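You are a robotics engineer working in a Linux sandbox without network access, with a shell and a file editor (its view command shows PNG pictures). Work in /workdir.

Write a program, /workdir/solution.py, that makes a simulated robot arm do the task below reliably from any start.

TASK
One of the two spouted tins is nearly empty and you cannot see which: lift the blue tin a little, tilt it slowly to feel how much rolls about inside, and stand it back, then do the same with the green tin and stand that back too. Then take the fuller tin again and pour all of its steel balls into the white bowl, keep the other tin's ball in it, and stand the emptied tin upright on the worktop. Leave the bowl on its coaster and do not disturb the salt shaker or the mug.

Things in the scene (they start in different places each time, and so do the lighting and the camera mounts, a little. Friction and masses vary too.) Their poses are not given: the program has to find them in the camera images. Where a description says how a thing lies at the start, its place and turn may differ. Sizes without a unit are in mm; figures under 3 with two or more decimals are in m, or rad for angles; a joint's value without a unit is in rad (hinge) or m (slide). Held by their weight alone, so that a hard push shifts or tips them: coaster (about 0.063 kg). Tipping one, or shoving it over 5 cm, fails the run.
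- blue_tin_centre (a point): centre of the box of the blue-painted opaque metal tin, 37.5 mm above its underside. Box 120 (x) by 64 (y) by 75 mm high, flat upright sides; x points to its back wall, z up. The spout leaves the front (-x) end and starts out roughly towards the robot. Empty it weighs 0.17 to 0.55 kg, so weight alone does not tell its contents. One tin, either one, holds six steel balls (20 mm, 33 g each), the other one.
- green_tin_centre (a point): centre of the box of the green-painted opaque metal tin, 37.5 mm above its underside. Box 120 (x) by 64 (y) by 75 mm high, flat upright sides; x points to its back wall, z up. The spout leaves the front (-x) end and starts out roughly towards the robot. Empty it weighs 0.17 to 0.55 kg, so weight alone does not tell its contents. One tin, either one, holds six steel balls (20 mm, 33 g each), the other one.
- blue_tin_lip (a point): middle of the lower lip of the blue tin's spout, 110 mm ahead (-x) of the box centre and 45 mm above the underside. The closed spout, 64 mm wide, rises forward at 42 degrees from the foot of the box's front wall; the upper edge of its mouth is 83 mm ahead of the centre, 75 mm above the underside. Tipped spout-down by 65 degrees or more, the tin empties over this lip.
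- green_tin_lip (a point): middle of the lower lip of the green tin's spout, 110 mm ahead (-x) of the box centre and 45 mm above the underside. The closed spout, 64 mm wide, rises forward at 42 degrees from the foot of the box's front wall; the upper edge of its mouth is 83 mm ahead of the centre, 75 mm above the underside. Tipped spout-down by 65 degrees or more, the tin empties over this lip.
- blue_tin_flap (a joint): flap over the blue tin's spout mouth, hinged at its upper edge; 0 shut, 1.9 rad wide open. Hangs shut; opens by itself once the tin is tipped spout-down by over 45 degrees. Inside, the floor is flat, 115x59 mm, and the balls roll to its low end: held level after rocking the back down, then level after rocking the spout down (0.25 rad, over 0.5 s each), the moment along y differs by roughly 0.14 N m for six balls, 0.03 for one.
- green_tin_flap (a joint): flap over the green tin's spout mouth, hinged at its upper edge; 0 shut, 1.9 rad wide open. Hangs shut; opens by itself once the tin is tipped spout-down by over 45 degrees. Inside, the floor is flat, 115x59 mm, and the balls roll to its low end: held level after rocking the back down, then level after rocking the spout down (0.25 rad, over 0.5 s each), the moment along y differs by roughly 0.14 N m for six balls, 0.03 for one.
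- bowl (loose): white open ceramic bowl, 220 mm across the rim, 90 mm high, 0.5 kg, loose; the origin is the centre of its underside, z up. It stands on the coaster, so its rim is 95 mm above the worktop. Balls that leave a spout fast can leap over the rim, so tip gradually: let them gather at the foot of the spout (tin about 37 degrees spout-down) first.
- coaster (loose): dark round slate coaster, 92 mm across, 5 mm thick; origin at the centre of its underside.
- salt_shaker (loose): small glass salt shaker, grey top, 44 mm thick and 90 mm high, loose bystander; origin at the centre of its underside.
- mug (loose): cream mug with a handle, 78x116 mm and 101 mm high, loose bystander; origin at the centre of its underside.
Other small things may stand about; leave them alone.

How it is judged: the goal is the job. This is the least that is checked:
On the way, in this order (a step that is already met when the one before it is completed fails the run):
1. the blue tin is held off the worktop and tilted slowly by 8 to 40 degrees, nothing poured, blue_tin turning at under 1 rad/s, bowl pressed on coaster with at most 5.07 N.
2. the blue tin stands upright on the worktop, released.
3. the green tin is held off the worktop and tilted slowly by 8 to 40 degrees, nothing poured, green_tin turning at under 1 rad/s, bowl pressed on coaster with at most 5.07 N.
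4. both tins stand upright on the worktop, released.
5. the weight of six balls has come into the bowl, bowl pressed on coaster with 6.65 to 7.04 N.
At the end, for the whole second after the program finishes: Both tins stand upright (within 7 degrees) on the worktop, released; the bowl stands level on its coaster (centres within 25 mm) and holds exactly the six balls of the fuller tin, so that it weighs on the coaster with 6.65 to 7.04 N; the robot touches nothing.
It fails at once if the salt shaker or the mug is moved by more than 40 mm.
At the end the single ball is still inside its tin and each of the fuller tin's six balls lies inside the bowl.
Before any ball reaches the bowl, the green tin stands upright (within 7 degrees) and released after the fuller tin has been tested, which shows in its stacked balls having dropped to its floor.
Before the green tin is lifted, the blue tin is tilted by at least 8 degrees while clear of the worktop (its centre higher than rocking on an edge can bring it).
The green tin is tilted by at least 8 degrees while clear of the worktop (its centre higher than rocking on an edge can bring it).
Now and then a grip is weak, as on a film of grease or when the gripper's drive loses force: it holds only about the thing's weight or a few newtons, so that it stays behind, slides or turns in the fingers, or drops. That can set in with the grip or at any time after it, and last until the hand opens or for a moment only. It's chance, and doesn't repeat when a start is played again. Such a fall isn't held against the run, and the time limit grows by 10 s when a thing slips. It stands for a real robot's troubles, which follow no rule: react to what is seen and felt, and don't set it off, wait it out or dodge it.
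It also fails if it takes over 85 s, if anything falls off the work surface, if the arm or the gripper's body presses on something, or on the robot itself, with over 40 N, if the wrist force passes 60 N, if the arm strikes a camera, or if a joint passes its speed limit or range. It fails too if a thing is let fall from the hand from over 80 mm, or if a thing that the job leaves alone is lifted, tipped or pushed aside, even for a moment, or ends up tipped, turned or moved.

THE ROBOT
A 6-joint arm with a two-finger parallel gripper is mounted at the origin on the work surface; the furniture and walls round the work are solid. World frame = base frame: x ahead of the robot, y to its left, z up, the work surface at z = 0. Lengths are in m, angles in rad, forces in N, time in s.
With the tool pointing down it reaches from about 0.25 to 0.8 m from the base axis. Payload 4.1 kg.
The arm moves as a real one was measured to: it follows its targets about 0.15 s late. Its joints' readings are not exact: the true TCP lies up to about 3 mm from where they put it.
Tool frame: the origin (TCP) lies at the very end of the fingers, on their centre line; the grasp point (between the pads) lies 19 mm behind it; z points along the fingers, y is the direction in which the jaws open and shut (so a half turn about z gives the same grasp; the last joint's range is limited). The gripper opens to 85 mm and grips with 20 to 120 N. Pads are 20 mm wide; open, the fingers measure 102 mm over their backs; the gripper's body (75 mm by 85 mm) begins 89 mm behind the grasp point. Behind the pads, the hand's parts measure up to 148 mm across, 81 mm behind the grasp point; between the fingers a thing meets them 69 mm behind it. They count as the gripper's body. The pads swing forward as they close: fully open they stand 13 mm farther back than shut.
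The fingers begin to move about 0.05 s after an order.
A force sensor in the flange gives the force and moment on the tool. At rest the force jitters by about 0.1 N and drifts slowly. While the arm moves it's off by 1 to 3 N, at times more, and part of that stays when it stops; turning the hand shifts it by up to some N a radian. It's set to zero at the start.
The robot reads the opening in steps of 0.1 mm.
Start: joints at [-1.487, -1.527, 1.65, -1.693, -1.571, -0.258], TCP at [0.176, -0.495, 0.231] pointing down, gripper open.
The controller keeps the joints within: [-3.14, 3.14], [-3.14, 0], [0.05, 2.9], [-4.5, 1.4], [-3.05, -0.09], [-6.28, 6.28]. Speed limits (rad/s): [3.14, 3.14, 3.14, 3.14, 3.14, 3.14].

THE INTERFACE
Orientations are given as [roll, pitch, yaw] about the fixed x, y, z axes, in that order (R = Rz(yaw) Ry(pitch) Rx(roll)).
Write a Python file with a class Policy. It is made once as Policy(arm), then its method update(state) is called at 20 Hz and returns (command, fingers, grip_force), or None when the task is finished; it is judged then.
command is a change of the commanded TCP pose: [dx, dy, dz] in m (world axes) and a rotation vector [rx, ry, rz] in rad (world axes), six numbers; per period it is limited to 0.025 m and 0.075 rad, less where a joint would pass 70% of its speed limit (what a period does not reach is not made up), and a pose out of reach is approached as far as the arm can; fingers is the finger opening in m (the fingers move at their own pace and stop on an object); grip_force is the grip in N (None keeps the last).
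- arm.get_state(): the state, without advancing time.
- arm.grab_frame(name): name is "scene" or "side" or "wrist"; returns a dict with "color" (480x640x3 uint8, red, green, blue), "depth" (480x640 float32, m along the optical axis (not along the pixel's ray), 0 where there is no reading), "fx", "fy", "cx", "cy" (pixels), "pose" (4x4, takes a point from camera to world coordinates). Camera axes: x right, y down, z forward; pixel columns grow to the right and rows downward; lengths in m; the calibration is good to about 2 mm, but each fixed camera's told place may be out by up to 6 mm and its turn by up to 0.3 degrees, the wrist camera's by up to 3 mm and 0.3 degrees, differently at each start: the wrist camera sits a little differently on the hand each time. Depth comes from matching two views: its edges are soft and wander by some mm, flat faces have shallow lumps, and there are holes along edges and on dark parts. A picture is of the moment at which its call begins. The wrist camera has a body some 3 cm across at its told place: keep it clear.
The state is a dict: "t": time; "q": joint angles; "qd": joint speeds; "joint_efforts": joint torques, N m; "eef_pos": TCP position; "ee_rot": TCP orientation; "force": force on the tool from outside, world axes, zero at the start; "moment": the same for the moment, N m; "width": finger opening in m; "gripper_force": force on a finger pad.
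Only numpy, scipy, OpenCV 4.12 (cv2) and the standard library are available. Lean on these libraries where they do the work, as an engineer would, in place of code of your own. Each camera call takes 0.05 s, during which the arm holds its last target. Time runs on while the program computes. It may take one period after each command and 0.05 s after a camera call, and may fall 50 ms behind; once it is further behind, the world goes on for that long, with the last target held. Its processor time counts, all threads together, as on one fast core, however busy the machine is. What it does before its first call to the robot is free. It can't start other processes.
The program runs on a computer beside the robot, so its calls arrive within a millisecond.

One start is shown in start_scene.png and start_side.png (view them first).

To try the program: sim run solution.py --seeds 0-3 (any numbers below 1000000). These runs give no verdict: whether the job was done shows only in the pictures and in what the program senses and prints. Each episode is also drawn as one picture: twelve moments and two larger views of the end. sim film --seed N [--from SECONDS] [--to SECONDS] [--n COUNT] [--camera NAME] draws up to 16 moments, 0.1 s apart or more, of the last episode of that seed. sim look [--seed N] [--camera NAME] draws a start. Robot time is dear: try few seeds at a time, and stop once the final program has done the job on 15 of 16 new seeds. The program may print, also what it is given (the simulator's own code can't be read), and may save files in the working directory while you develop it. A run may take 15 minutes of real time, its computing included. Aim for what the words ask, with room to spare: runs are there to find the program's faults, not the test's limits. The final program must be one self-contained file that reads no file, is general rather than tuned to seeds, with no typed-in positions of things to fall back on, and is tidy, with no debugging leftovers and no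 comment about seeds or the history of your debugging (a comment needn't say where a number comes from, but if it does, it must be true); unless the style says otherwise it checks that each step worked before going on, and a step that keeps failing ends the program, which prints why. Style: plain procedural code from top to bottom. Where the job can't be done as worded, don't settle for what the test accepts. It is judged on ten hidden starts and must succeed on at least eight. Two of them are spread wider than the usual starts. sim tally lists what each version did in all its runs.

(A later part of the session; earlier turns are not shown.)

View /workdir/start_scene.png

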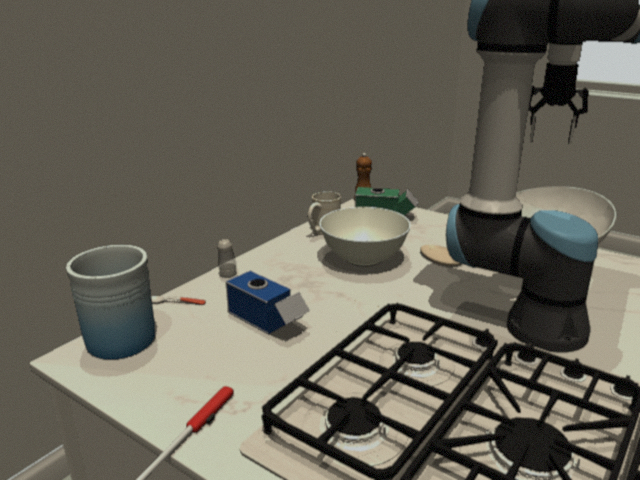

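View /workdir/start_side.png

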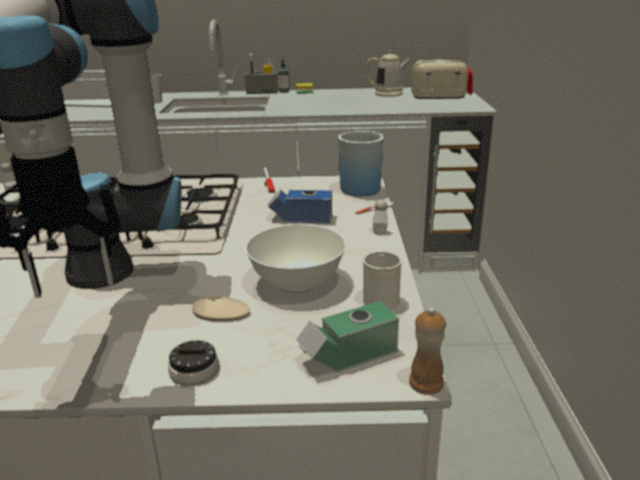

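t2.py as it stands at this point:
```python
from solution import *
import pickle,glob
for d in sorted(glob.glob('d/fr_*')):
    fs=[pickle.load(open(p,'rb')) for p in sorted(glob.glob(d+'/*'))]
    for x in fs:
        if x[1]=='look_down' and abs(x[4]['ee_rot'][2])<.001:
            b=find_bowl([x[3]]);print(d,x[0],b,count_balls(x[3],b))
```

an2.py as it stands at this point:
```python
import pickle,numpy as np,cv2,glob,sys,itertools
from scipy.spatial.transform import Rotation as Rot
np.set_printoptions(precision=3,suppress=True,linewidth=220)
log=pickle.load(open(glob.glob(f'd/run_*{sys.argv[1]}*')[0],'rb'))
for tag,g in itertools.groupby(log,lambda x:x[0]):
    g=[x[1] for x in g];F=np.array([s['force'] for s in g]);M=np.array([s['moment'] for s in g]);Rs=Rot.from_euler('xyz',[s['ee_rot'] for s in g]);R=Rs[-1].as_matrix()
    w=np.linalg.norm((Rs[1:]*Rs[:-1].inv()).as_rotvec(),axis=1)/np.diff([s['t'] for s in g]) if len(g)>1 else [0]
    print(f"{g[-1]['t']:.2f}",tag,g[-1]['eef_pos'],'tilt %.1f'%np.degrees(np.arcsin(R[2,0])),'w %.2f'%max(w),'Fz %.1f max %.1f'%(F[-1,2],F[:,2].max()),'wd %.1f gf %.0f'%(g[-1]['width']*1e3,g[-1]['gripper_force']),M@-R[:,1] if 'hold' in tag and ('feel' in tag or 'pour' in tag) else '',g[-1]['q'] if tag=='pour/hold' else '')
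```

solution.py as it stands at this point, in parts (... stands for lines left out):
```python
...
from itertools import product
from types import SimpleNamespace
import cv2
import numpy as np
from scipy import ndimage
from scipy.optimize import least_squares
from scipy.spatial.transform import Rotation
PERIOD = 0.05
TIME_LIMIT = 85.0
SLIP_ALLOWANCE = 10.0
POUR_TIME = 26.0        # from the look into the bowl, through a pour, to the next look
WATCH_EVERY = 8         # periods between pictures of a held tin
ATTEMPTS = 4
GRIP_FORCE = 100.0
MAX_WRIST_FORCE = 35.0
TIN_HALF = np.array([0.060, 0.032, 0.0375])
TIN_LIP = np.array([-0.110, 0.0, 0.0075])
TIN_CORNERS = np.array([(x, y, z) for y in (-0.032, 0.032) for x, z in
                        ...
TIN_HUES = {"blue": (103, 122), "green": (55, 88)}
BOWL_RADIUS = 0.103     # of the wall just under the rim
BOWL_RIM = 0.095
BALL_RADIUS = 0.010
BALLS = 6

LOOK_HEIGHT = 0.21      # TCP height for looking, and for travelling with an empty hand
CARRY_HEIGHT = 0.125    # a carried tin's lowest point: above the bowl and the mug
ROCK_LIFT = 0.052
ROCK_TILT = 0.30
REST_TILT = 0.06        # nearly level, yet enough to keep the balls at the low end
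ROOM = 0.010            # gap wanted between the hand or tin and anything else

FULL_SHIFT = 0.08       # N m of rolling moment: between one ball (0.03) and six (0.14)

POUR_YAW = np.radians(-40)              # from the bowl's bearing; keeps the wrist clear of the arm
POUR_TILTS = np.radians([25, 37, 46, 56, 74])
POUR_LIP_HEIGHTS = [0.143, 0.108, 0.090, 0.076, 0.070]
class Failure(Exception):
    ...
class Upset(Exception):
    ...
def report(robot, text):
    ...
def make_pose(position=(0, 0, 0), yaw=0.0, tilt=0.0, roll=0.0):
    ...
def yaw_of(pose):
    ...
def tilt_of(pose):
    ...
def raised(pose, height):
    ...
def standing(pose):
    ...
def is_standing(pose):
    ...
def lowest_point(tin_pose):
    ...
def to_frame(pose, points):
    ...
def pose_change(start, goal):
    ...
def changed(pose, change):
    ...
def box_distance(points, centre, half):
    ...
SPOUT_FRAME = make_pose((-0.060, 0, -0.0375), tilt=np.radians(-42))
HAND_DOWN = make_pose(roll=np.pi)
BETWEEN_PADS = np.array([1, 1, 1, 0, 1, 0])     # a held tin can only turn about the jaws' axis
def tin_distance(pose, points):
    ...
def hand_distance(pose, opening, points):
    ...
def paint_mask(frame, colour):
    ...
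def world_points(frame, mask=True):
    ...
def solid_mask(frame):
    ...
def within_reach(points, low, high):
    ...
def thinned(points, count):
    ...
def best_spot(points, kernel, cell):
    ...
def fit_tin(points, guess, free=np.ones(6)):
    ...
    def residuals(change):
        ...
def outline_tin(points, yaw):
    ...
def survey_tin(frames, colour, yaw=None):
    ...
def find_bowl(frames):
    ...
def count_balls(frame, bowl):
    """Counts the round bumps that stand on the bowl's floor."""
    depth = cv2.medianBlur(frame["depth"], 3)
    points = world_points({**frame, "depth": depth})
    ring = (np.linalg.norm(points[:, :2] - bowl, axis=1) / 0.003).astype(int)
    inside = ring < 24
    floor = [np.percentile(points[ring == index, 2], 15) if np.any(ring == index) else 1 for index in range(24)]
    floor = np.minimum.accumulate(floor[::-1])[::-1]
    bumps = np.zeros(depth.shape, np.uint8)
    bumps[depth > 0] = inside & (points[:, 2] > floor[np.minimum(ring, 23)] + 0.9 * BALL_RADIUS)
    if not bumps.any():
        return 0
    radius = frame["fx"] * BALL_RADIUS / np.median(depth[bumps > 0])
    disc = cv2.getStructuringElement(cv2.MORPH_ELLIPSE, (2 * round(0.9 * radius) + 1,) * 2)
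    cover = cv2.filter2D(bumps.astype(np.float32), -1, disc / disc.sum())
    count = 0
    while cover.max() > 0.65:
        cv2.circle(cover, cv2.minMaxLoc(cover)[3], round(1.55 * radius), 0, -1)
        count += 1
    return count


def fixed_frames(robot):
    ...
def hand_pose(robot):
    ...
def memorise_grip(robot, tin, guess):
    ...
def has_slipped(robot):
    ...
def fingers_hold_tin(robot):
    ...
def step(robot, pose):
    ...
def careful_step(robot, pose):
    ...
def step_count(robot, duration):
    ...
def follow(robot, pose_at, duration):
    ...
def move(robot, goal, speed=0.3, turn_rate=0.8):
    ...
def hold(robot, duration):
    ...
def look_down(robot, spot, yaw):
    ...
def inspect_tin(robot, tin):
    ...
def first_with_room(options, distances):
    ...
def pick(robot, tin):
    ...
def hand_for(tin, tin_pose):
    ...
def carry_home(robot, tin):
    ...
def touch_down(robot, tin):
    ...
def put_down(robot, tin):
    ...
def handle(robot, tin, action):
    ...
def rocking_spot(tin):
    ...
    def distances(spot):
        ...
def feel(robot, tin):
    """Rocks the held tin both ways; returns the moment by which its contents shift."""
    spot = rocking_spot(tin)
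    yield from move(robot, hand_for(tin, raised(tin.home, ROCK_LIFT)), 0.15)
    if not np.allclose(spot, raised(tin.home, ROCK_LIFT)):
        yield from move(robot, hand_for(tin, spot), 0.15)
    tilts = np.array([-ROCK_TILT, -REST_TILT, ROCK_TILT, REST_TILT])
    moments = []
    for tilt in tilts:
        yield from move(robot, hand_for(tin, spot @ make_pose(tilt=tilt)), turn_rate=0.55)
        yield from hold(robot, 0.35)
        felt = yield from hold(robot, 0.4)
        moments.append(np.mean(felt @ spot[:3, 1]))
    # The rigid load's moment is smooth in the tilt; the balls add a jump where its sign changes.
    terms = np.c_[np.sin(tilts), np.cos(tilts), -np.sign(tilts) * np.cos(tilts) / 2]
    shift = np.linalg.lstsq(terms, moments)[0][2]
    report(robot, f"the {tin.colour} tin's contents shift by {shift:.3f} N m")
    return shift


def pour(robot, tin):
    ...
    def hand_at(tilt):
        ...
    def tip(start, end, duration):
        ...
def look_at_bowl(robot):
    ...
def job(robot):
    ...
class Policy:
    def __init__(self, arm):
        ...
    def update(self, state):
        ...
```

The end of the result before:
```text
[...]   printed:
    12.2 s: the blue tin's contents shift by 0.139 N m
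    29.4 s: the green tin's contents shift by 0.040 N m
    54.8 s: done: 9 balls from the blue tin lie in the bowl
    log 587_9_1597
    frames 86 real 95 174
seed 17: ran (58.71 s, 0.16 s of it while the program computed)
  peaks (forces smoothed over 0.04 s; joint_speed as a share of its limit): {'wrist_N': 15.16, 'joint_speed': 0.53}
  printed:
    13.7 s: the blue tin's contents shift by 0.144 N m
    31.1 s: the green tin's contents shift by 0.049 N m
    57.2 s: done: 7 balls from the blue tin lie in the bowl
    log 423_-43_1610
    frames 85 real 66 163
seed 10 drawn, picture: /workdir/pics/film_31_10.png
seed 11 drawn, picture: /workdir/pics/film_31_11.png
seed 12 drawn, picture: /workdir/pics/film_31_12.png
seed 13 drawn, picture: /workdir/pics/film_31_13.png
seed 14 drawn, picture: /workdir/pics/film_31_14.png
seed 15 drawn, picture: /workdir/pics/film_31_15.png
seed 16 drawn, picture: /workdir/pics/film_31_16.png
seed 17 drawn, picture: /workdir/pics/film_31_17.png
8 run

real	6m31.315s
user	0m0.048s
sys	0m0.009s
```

```bash
cd /workdir; sed -i 's/    inside = ring < 24$/    inside = (ring < 24) \& (points[:, 2] < BOWL_RIM)/' solution.py; cat > t2.py <<'E'
from solution import *
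import pickle,glob
ims=[]
for d in sorted(glob.glob('d/fr_*')):
    fs=[pickle.load(open(p,'rb')) for p in sorted(glob.glob(d+'/*'))]
    o=[]
    for x in fs:
        if x[1]=='look_down' and abs(x[4]['ee_rot'][2])<.001:
            b=find_bowl([x[3]]);o.append((np.round(b,4),count_balls(x[3],b)));l=x
    print(d,o);ims.append(l[3]['color'][20:340,160:480,::-1])
ims=(ims+[0*ims[0]]*5)[:len(ims)+(-len(ims))%5]
cv2.imwrite('m.png',np.vstack([np.hstack(ims[i:i+5]) for i in range(0,len(ims),5)]))
E
python3 t2.py; python3 an2.py 1557 | grep -E "feel/hold"
```

View /workdir/m.png

```text
d/fr_423_-43_1610 [(array([ 0.425 , -0.0436]), 0), (array([ 0.4235, -0.0433]), 6)]
d/fr_464_99_1555 [(array([0.4659, 0.0979]), 0), (array([0.4637, 0.0987]), 6)]
d/fr_469_64_1589 [(array([0.4702, 0.0624]), 0), (array([0.4687, 0.0643]), 6)]
d/fr_500_15_1557 [(array([0.5015, 0.0143]), 0), (array([0.5004, 0.0153]), 6)]
d/fr_508_23_1556 [(array([0.5088, 0.0225]), 0), (array([0.5084, 0.0229]), 6)]
d/fr_549_53_1448 [(array([0.5495, 0.0527]), 0), (array([0.549 , 0.0528]), 6)]
d/fr_587_9_1597 [(array([0.5876, 0.0089]), 0), (array([0.5871, 0.0095]), 6)]
d/fr_592_-101_1586 [(array([ 0.5953, -0.1024]), 0), (array([ 0.5924, -0.101 ]), 6)]
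d/fr_596_39_1554 [(array([0.5976, 0.0374]), 0), (array([0.5961, 0.039 ]), 6)]
d/fr_599_110_1447 [(array([0.6004, 0.1089]), 0), (array([0.5985, 0.1102]), 6)]
7.16 feel/hold [ 0.488 -0.34   0.085] tilt -17.2 w 0.10 Fz -5.5 max -5.1 wd 60.7 gf 109 [-0.909 -0.897 -0.906 -0.902 -0.905 -0.9   -0.913 -0.903 -0.905 -0.907 -0.902 -0.914 -0.902] 
8.81 feel/hold [ 0.489 -0.34   0.082] tilt -3.5 w 0.15 Fz -5.1 max -4.7 wd 60.7 gf 109 [-0.149 -0.121 -0.119 -0.123 -0.131 -0.127 -0.134 -0.127 -0.13  -0.122 -0.132 -0.131 -0.128] 
10.66 feel/hold [ 0.492 -0.34   0.078] tilt 17.1 w 0.16 Fz -5.7 max -5.2 wd 60.7 gf 110 [0.954 0.904 0.727 0.829 0.846 0.949 0.812 0.875 0.869 0.858 0.871 0.866 0.858] 
12.26 feel/hold [ 0.49  -0.34   0.081] tilt 3.4 w 0.14 Fz -5.7 max -5.3 wd 60.7 gf 110 [0.111 0.089 0.105 0.106 0.11  0.123 0.132 0.026 0.1   0.082 0.095 0.092 0.099] 
24.56 feel/hold [0.453 0.283 0.086] tilt -17.2 w 0.14 Fz -6.3 max -6.0 wd 60.7 gf 109 [-0.98  -1.018 -1.017 -1.01  -1.017 -1.029 -1.029 -1.014 -1.017 -1.008 -1.018 -1.026 -1.016] 
26.21 feel/hold [0.454 0.283 0.082] tilt -3.5 w 0.10 Fz -5.5 max -5.2 wd 60.7 gf 109 [-0.205 -0.211 -0.21  -0.212 -0.215 -0.207 -0.21  -0.219 -0.212 -0.211 -0.217 -0.214 -0.216] 
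28.06 feel/hold [0.457 0.282 0.078] tilt 17.1 w 0.11 Fz -5.6 max -5.3 wd 60.5 gf 109 [0.934 0.958 0.967 0.859 0.91  0.929 0.931 0.984 0.977 0.971 0.922 0.934 0.992] 
29.71 feel/hold [0.455 0.283 0.081] tilt 3.4 w 0.16 Fz -6.1 max -5.9 wd 60.5 gf 110 [0.156 0.132 0.153 0.137 0.134 0.128 0.133 0.144 0.123 0.124 0.137 0.127 0.129]
```

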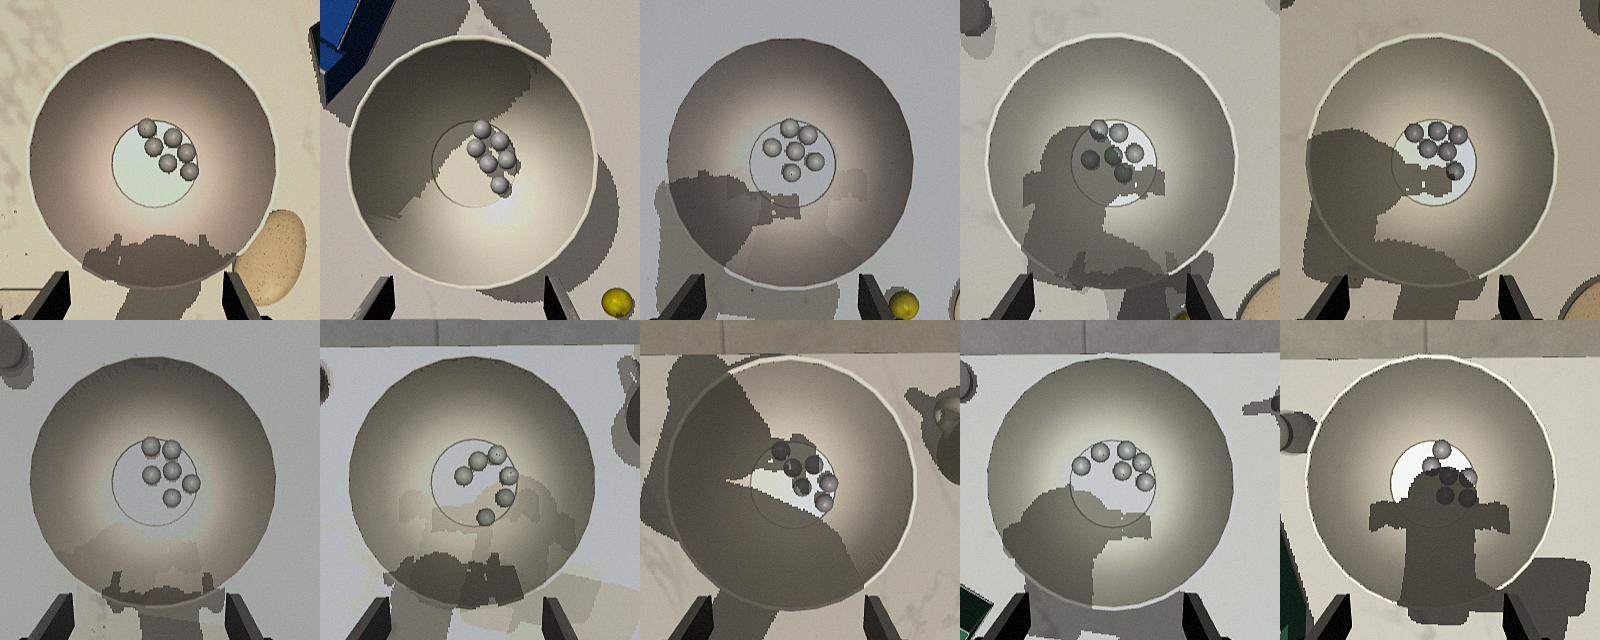

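```bash
cd /workdir; python3 - <<'E'
import pickle,glob,numpy as np
for p in glob.glob('d/run_*'):
    log=pickle.load(open(p,'rb'));g=[s['gripper_force'] for t,s,_ in log if t.startswith(('feel','pour','put_down/touch'))];print(p,round(min(g)),round(max(g)))
s=open('solution.py').read()
s=s.replace("ROCK_TILT = 0.30","ROCK_TILT = 0.27").replace("turn_rate=0.55)","turn_rate=0.42)")
open('solution.py','w').write(s)
E
rm -rf d/fr_* d/run_*
cat > fault.py <<'E'

_Q=Policy
class Policy(_Q):
    def update(s,st):
        if not hasattr(s,'ft'): s.ft=None;s.fw=0.0640;s.over=False;s.since=None
        active=s.ft is not None and not s.over
        real=st
        if s.ft is not None and st['t']<getattr(s,'tend',1e9)+0.3 and 0.055<st['width']<0.066 and st['gripper_force']>0:
            st=dict(st,gripper_force=109.,width=0.0607)
        r=_Q.update(s,st)
        if r is None: return r
        tag=s.log[-1][0]
        if s.since is None and tag.startswith(TAG): s.since=st['t']
        if s.ft is None and s.since is not None and st['t']>=s.since+DELAY: s.ft=st['t'];print('FAULT at',st['t']);active=True
        if active:
            if r[1]>0.07 or st['t']>s.ft+DUR or real['width']>0.07 or (st['t']>s.ft+.4 and getattr(s,'zero',0)>5): s.over=True;s.tend=st['t'];return r
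            s.zero=getattr(s,'zero',0)+1 if real['gripper_force']<.05 else 0
            if st['t']>s.ft+.12: s.fw+=np.clip((real['gripper_force']-FORCE)*1e-5,-5e-5,5e-5)
            if st['t']<s.ft+1: print('   ',round(st['t'],2),round(real['width']*1e3,2),round(real['gripper_force'],1),round(s.fw*1e3,2))
            return r[0],s.fw,r[2]
        return r
E
mk(){ (cat solution.py wrap.py; echo "TAG,DELAY,DUR,FORCE='$2',$3,$4,$5"; cat fault.py) > f_$1.py; }
mk A feel 2.0 99 3; mk B pour/tip 1.5 99 5
time (sim run f_A.py --seeds 20 > oA & sim run f_B.py --seeds 21 > oB & wait); cat oA oB
```

```text
d/run_592_-101_1586.pkl 108 110
d/run_500_15_1557.pkl 107 110
d/run_596_39_1554.pkl 106 110
d/run_599_110_1447.pkl 108 110
d/run_549_53_1448.pkl 108 110
d/run_423_-43_1610.pkl 107 110
d/run_464_99_1555.pkl 108 110
d/run_508_23_1556.pkl 107 110
d/run_587_9_1597.pkl 107 110
d/run_469_64_1589.pkl 107 110
seed 20: ran (83.89 s, 0.09 s of it while the program computed)
  peaks (forces smoothed over 0.04 s; joint_speed as a share of its limit): {'wrist_N': 21.37, 'joint_speed': 0.43}
  printed:
    FAULT at 7.0
        7.0 60.65 108.8 64.0
        7.05 60.65 108.8 64.0
        7.1 63.8 7.1 64.0
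        7.15 64.06 2.1 63.99
        7.2 64.06 1.2 63.97
        7.3 63.93 0.0 63.94
        7.35 63.93 0.0 63.91
        7.4 63.93 0.0 63.88
    7.5 s: the tin slipped
        7.45 63.93 0.0 63.85
        7.55 63.93 0.0 63.82
        7.6 63.8 0.0 63.79
    8.0 s: the tin slipped on the way down
    21.4 s: the blue tin's contents shift by 0.162 N m
    31.4 s: the tin slipped
    36.8 s: the tin slipped
    43.2 s: the tin slipped
    55.7 s: the green tin's contents shift by 0.040 N m
    82.5 s: done: 6 balls from the blue tin lie in the bowl
    log 587_-8_1743
    frames 114 real 82 213
seed 20 drawn, picture: /workdir/pics/film_32_20.png
1 run
seed 21: ran (77.18 s, 0.17 s of it while the program computed)
  peaks (forces smoothed over 0.04 s; joint_speed as a share of its limit): {'wrist_N': 18.74, 'joint_speed': 0.37}
  printed:
    13.8 s: the blue tin's contents shift by 0.148 N m
    23.5 s: the tin slipped
    36.0 s: the green tin's contents shift by 0.045 N m
    45.2 s: the tin slipped
    FAULT at 55.4167
        55.42 60.52 109.4 64.0
        55.52 60.52 109.4 64.0
        55.57 63.8 5.4 64.0
        55.62 64.06 0.2 63.96
        55.67 64.06 0.5 63.91
        55.72 63.93 0.0 63.86
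        55.77 63.93 0.0 63.81
        55.82 63.8 0.0 63.76
        55.87 63.8 0.0 63.71
    55.9 s: the tin slipped over the bowl
        55.92 63.8 0.0 63.66
        56.02 63.67 0.0 63.61
    66.0 s: the fingers did not close on the tin
    75.7 s: giving up: the blue tin does not lie in a way that can be made out
    log 487_-17_1747
    frames 83 real 59 201
seed 21 drawn, picture: /workdir/pics/film_33_21.png
1 run

real	3m42.733s
user	0m0.082s
sys	0m0.009s
```

```bash
cd /workdir; cat > an3.py <<'E'
import pickle,numpy as np,glob,sys,cv2
from scipy.spatial.transform import Rotation as Rot
np.set_printoptions(precision=3,suppress=True,linewidth=220)
log=pickle.load(open(glob.glob(f'd/run_*{sys.argv[1]}*')[0],'rb'))
for a in sys.argv[2:]:
    t0,t1=map(float,a.split(':'));print()
    for tag,s,_ in log:
        if t0<=s['t']<=t1:
            R=Rot.from_euler('xyz',s['ee_rot']).as_matrix()
            print(f"{s['t']:.2f}",tag,s['eef_pos'],'tilt %.1f'%np.degrees(np.arcsin(R[2,0])),s['force'],'My %.2f'%(s['moment']@-R[:,1]),'%.1f %.1f'%(s['width']*1e3,s['gripper_force']))
E
cat > fr.py <<'E'
import pickle,numpy as np,glob,sys,cv2
fs=[pickle.load(open(p,'rb')) for p in sorted(glob.glob(f'd/fr_*{sys.argv[1]}*/*'))]
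ims=[]
for a in sys.argv[2:]:
    t0,t1=map(float,a.split(':'))
    for x in fs:
        if t0<=x[0]<=t1:
            im=cv2.resize(x[3]['color'][...,::-1],(400,300));cv2.putText(im,f'{x[0]:.2f} {x[1]}',(5,20),0,.6,(0,0,255),2);ims.append(im)
ims=ims[:25];ims+=[0*ims[0]]*((-len(ims))%5)
cv2.imwrite('m.png',np.vstack([np.hstack(ims[i:i+5]) for i in range(0,len(ims),5)]))
E
python3 an3.py 1743 30.5:31.6 36.2:36.9;python3 an3.py 1747 22.6:23.7 44.4:45.3; python3 fr.py 1743 7:15 29:31.5 35:37 42:43.3
```

View /workdir/m.png

View /workdir/pics/film_33_21.png

```text

30.50 pick/hold [0.452 0.308 0.033] tilt -0.0 [-4.075 -5.467  0.206] My 0.04 84.0 0.0
30.55 pick/hold [0.452 0.308 0.032] tilt -0.0 [-3.996 -5.013 -0.439] My 0.04 84.0 0.0
30.60 pick/hold [0.452 0.308 0.031] tilt -0.0 [-3.847 -5.036  0.066] My 0.05 84.0 0.0
30.65 pick/hold [0.452 0.308 0.03 ] tilt -0.0 [-4.067 -5.197 -0.103] My 0.05 84.0 0.0
30.70 pick/hold [0.452 0.308 0.03 ] tilt -0.0 [-4.238 -5.283  0.526] My 0.05 84.0 0.0
30.75 pick/hold [0.452 0.308 0.03 ] tilt -0.0 [-4.133 -5.111  0.321] My 0.05 84.0 0.0
30.80 pick/hold [0.452 0.308 0.03 ] tilt -0.0 [-4.231 -5.31   0.01 ] My 0.05 78.1 0.0
30.85 pick/hold [0.452 0.308 0.03 ] tilt -0.0 [-4.225 -5.434  0.145] My 0.06 70.6 0.0
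30.90 pick/hold [0.452 0.308 0.03 ] tilt 0.0 [-8.374 -1.95  15.085] My 0.83 63.3 21.4
30.95 pick/hold [0.452 0.308 0.031] tilt 0.1 [-6.863 -6.531  9.43 ] My 0.82 60.7 107.9
31.00 pick/hold [0.452 0.308 0.031] tilt 0.1 [-6.452 -6.621 12.37 ] My 0.78 60.7 107.9
31.05 pick/hold [0.452 0.308 0.031] tilt 0.1 [-6.283 -6.501 12.099] My 0.75 60.7 107.9
31.10 pick/hold [0.452 0.308 0.031] tilt 0.1 [-5.668 -6.434 10.174] My 0.45 60.7 107.9
31.15 feel/move [0.452 0.308 0.031] tilt 0.1 [-2.031 -5.444 -2.005] My -0.41 61.2 91.3
31.25 feel/move [0.452 0.308 0.03 ] tilt 0.1 [-3.407 -4.444  1.78 ] My -0.27 63.0 30.1
31.30 feel/move [0.452 0.308 0.03 ] tilt 0.0 [-3.323 -5.193 -2.144] My -0.19 63.0 29.7
31.35 feel/move [0.452 0.308 0.03 ] tilt 0.0 [-3.23  -5.109 -1.788] My -0.15 63.0 29.6
31.40 feel/move [0.452 0.308 0.03 ] tilt 0.0 [-5.251 -5.692  1.08 ] My 0.37 63.1 29.3
31.45 put_down [0.452 0.308 0.03 ] tilt 0.0 [-5.592 -6.13   1.834] My 0.53 63.1 29.4
31.55 put_down [0.452 0.308 0.03 ] tilt 0.0 [-5.631 -6.263  1.941] My 0.59 63.1 29.4
31.60 put_down [0.452 0.308 0.03 ] tilt 0.0 [-4.287 -5.525  0.08 ] My 0.05 69.0 0.0

36.25 feel/move [0.452 0.308 0.043] tilt -0.1 [-2.959 -5.023 -5.462] My -0.05 60.7 108.8
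36.30 feel/move [0.451 0.308 0.046] tilt -0.1 [-3.396 -4.924 -6.604] My 0.03 60.7 108.9
36.35 feel/move [0.451 0.308 0.05 ] tilt -0.1 [-4.415 -5.208 -6.906] My 0.04 60.7 108.9
36.40 feel/move [0.451 0.308 0.054] tilt -0.1 [-4.476 -5.582 -6.328] My 0.02 60.7 108.8
36.45 feel/move [0.451 0.308 0.059] tilt -0.1 [-4.389 -5.536 -6.929] My 0.02 60.7 108.8
36.50 feel/move [0.452 0.308 0.064] tilt -0.1 [-4.107 -5.694 -5.964] My 0.03 60.7 108.4
36.55 feel/move [0.452 0.308 0.069] tilt -0.1 [-4.483 -6.116 -3.539] My 0.05 62.6 40.6
36.60 feel/move [0.452 0.308 0.073] tilt -0.0 [-5.395 -6.113 -4.084] My 0.34 60.9 70.3
36.65 feel/move [0.452 0.308 0.075] tilt 0.0 [-3.668 -5.095 -3.29 ] My -0.17 59.3 118.4
36.70 feel/move [0.452 0.308 0.073] tilt -0.0 [-4.282 -5.875 -6.26 ] My 0.03 59.3 118.4
36.75 put_down/touch_down/move [0.451 0.308 0.071] tilt -0.1 [-4.329 -5.696 -6.626] My 0.06 59.3 118.4
36.85 put_down/touch_down/move [0.451 0.308 0.069] tilt -0.1 [-3.932 -5.277 -5.136] My 0.03 59.3 118.4
36.90 put_down/touch_down/move [0.451 0.308 0.069] tilt -0.2 [-4.015 -4.882 -4.939] My 0.03 59.3 118.4

22.62 pick/hold [ 0.549 -0.233  0.03 ] tilt -0.0 [-1.68   0.89   0.634] My -0.03 84.0 0.0
22.67 pick/hold [ 0.549 -0.233  0.03 ] tilt -0.0 [-1.446  0.491  0.657] My -0.01 84.0 0.0
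22.72 pick/hold [ 0.549 -0.233  0.03 ] tilt -0.0 [-1.48   0.487  0.268] My -0.01 84.0 0.0
22.77 pick/hold [ 0.549 -0.233  0.03 ] tilt -0.0 [-1.69   0.746  0.471] My -0.01 78.1 0.0
22.82 pick/hold [ 0.549 -0.233  0.03 ] tilt -0.0 [-1.418  0.667  0.486] My -0.01 70.6 0.0
22.87 pick/hold [ 0.549 -0.233  0.03 ] tilt 0.0 [-4.025 -3.738 14.86 ] My 0.85 63.3 21.2
22.92 pick/hold [ 0.55  -0.234  0.031] tilt 0.1 [-3.183  0.666  8.641] My 0.34 60.7 108.4
22.97 pick/hold [ 0.55  -0.234  0.031] tilt 0.1 [-2.817  0.685 10.828] My 0.34 60.7 108.3
23.02 pick/hold [ 0.55  -0.234  0.031] tilt 0.1 [-3.064  0.584 10.754] My 0.33 60.7 108.3
23.07 pick/hold [ 0.55  -0.234  0.031] tilt 0.1 [-2.248  1.015  9.226] My 0.13 60.7 109.5
23.12 feel/move [ 0.55  -0.234  0.031] tilt 0.1 [-2.611  1.286  9.258] My 0.20 60.7 109.4
23.22 feel/move [ 0.549 -0.233  0.03 ] tilt 0.0 [-1.195  0.907  2.526] My -0.15 62.5 50.8
23.27 feel/move [ 0.549 -0.233  0.03 ] tilt 0.0 [-1.062  0.299 -2.535] My -0.14 62.5 49.8
23.32 feel/move [ 0.549 -0.233  0.031] tilt -0.0 [-1.702  0.482 -4.381] My -0.03 62.5 49.0
23.37 feel/move [ 0.549 -0.233  0.033] tilt -0.1 [-1.609  0.994 -3.621] My 0.02 62.5 46.8
23.42 feel/move [ 0.549 -0.233  0.033] tilt -0.0 [-1.449  0.842 -0.615] My 0.03 62.5 45.6
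23.47 feel/move [ 0.549 -0.233  0.033] tilt 0.0 [-1.765  2.334  5.818] My 0.09 62.5 46.8
23.52 put_down [ 0.549 -0.233  0.032] tilt 0.0 [-1.56   1.941  6.073] My -0.02 62.5 47.6
23.62 put_down [ 0.549 -0.233  0.032] tilt 0.0 [-1.822  2.092  6.52 ] My -0.03 62.5 48.7
23.67 put_down [ 0.549 -0.233  0.031] tilt -0.0 [-1.654  0.576  0.021] My -0.02 68.4 0.0

44.42 pour/move [0.475 0.227 0.031] tilt 0.1 [-3.369  0.329 13.491] My 0.66 60.8 107.0
44.52 pour/move [0.475 0.227 0.031] tilt 0.1 [-2.6    0.603 12.713] My 0.50 60.8 107.0
44.62 pour/move [0.474 0.226 0.031] tilt 0.0 [-0.025  0.597 -3.57 ] My -0.27 60.7 108.3
44.67 pour/move [0.474 0.226 0.032] tilt -0.0 [ 0.105  0.824 -6.124] My -0.08 60.5 108.7
44.72 pour/move [0.474 0.226 0.034] tilt -0.1 [-0.143  0.397 -9.553] My -0.25 60.3 111.6
44.77 pour/move [0.473 0.226 0.038] tilt -0.1 [-1.345  0.314 -8.47 ] My -0.14 60.3 111.8
44.82 pour/move [0.474 0.226 0.043] tilt -0.1 [-1.784  0.489 -8.208] My -0.13 60.3 111.8
44.87 pour/move [0.474 0.226 0.049] tilt -0.1 [-1.105  0.008 -8.603] My -0.13 60.3 111.9
44.92 pour/move [0.474 0.226 0.057] tilt -0.1 [-1.46   0.359 -8.221] My -0.14 60.3 111.9
44.97 pour/move [0.474 0.226 0.065] tilt -0.1 [-1.045  0.253 -8.484] My -0.13 60.3 112.0
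45.07 pour/move [0.474 0.226 0.082] tilt -0.0 [-2.141  0.364 -1.788] My -0.00 60.3 112.0
45.12 pour/move [0.475 0.227 0.083] tilt 0.1 [-0.412  0.643 -0.643] My -0.31 60.3 112.2
45.17 pour/move [0.474 0.226 0.077] tilt 0.0 [-0.31  -0.174 -7.185] My -0.12 60.3 112.2
45.22 put_down/touch_down/move [0.474 0.226 0.072] tilt -0.1 [-1.371 -0.675 -8.653] My -0.05 60.3 112.0
```

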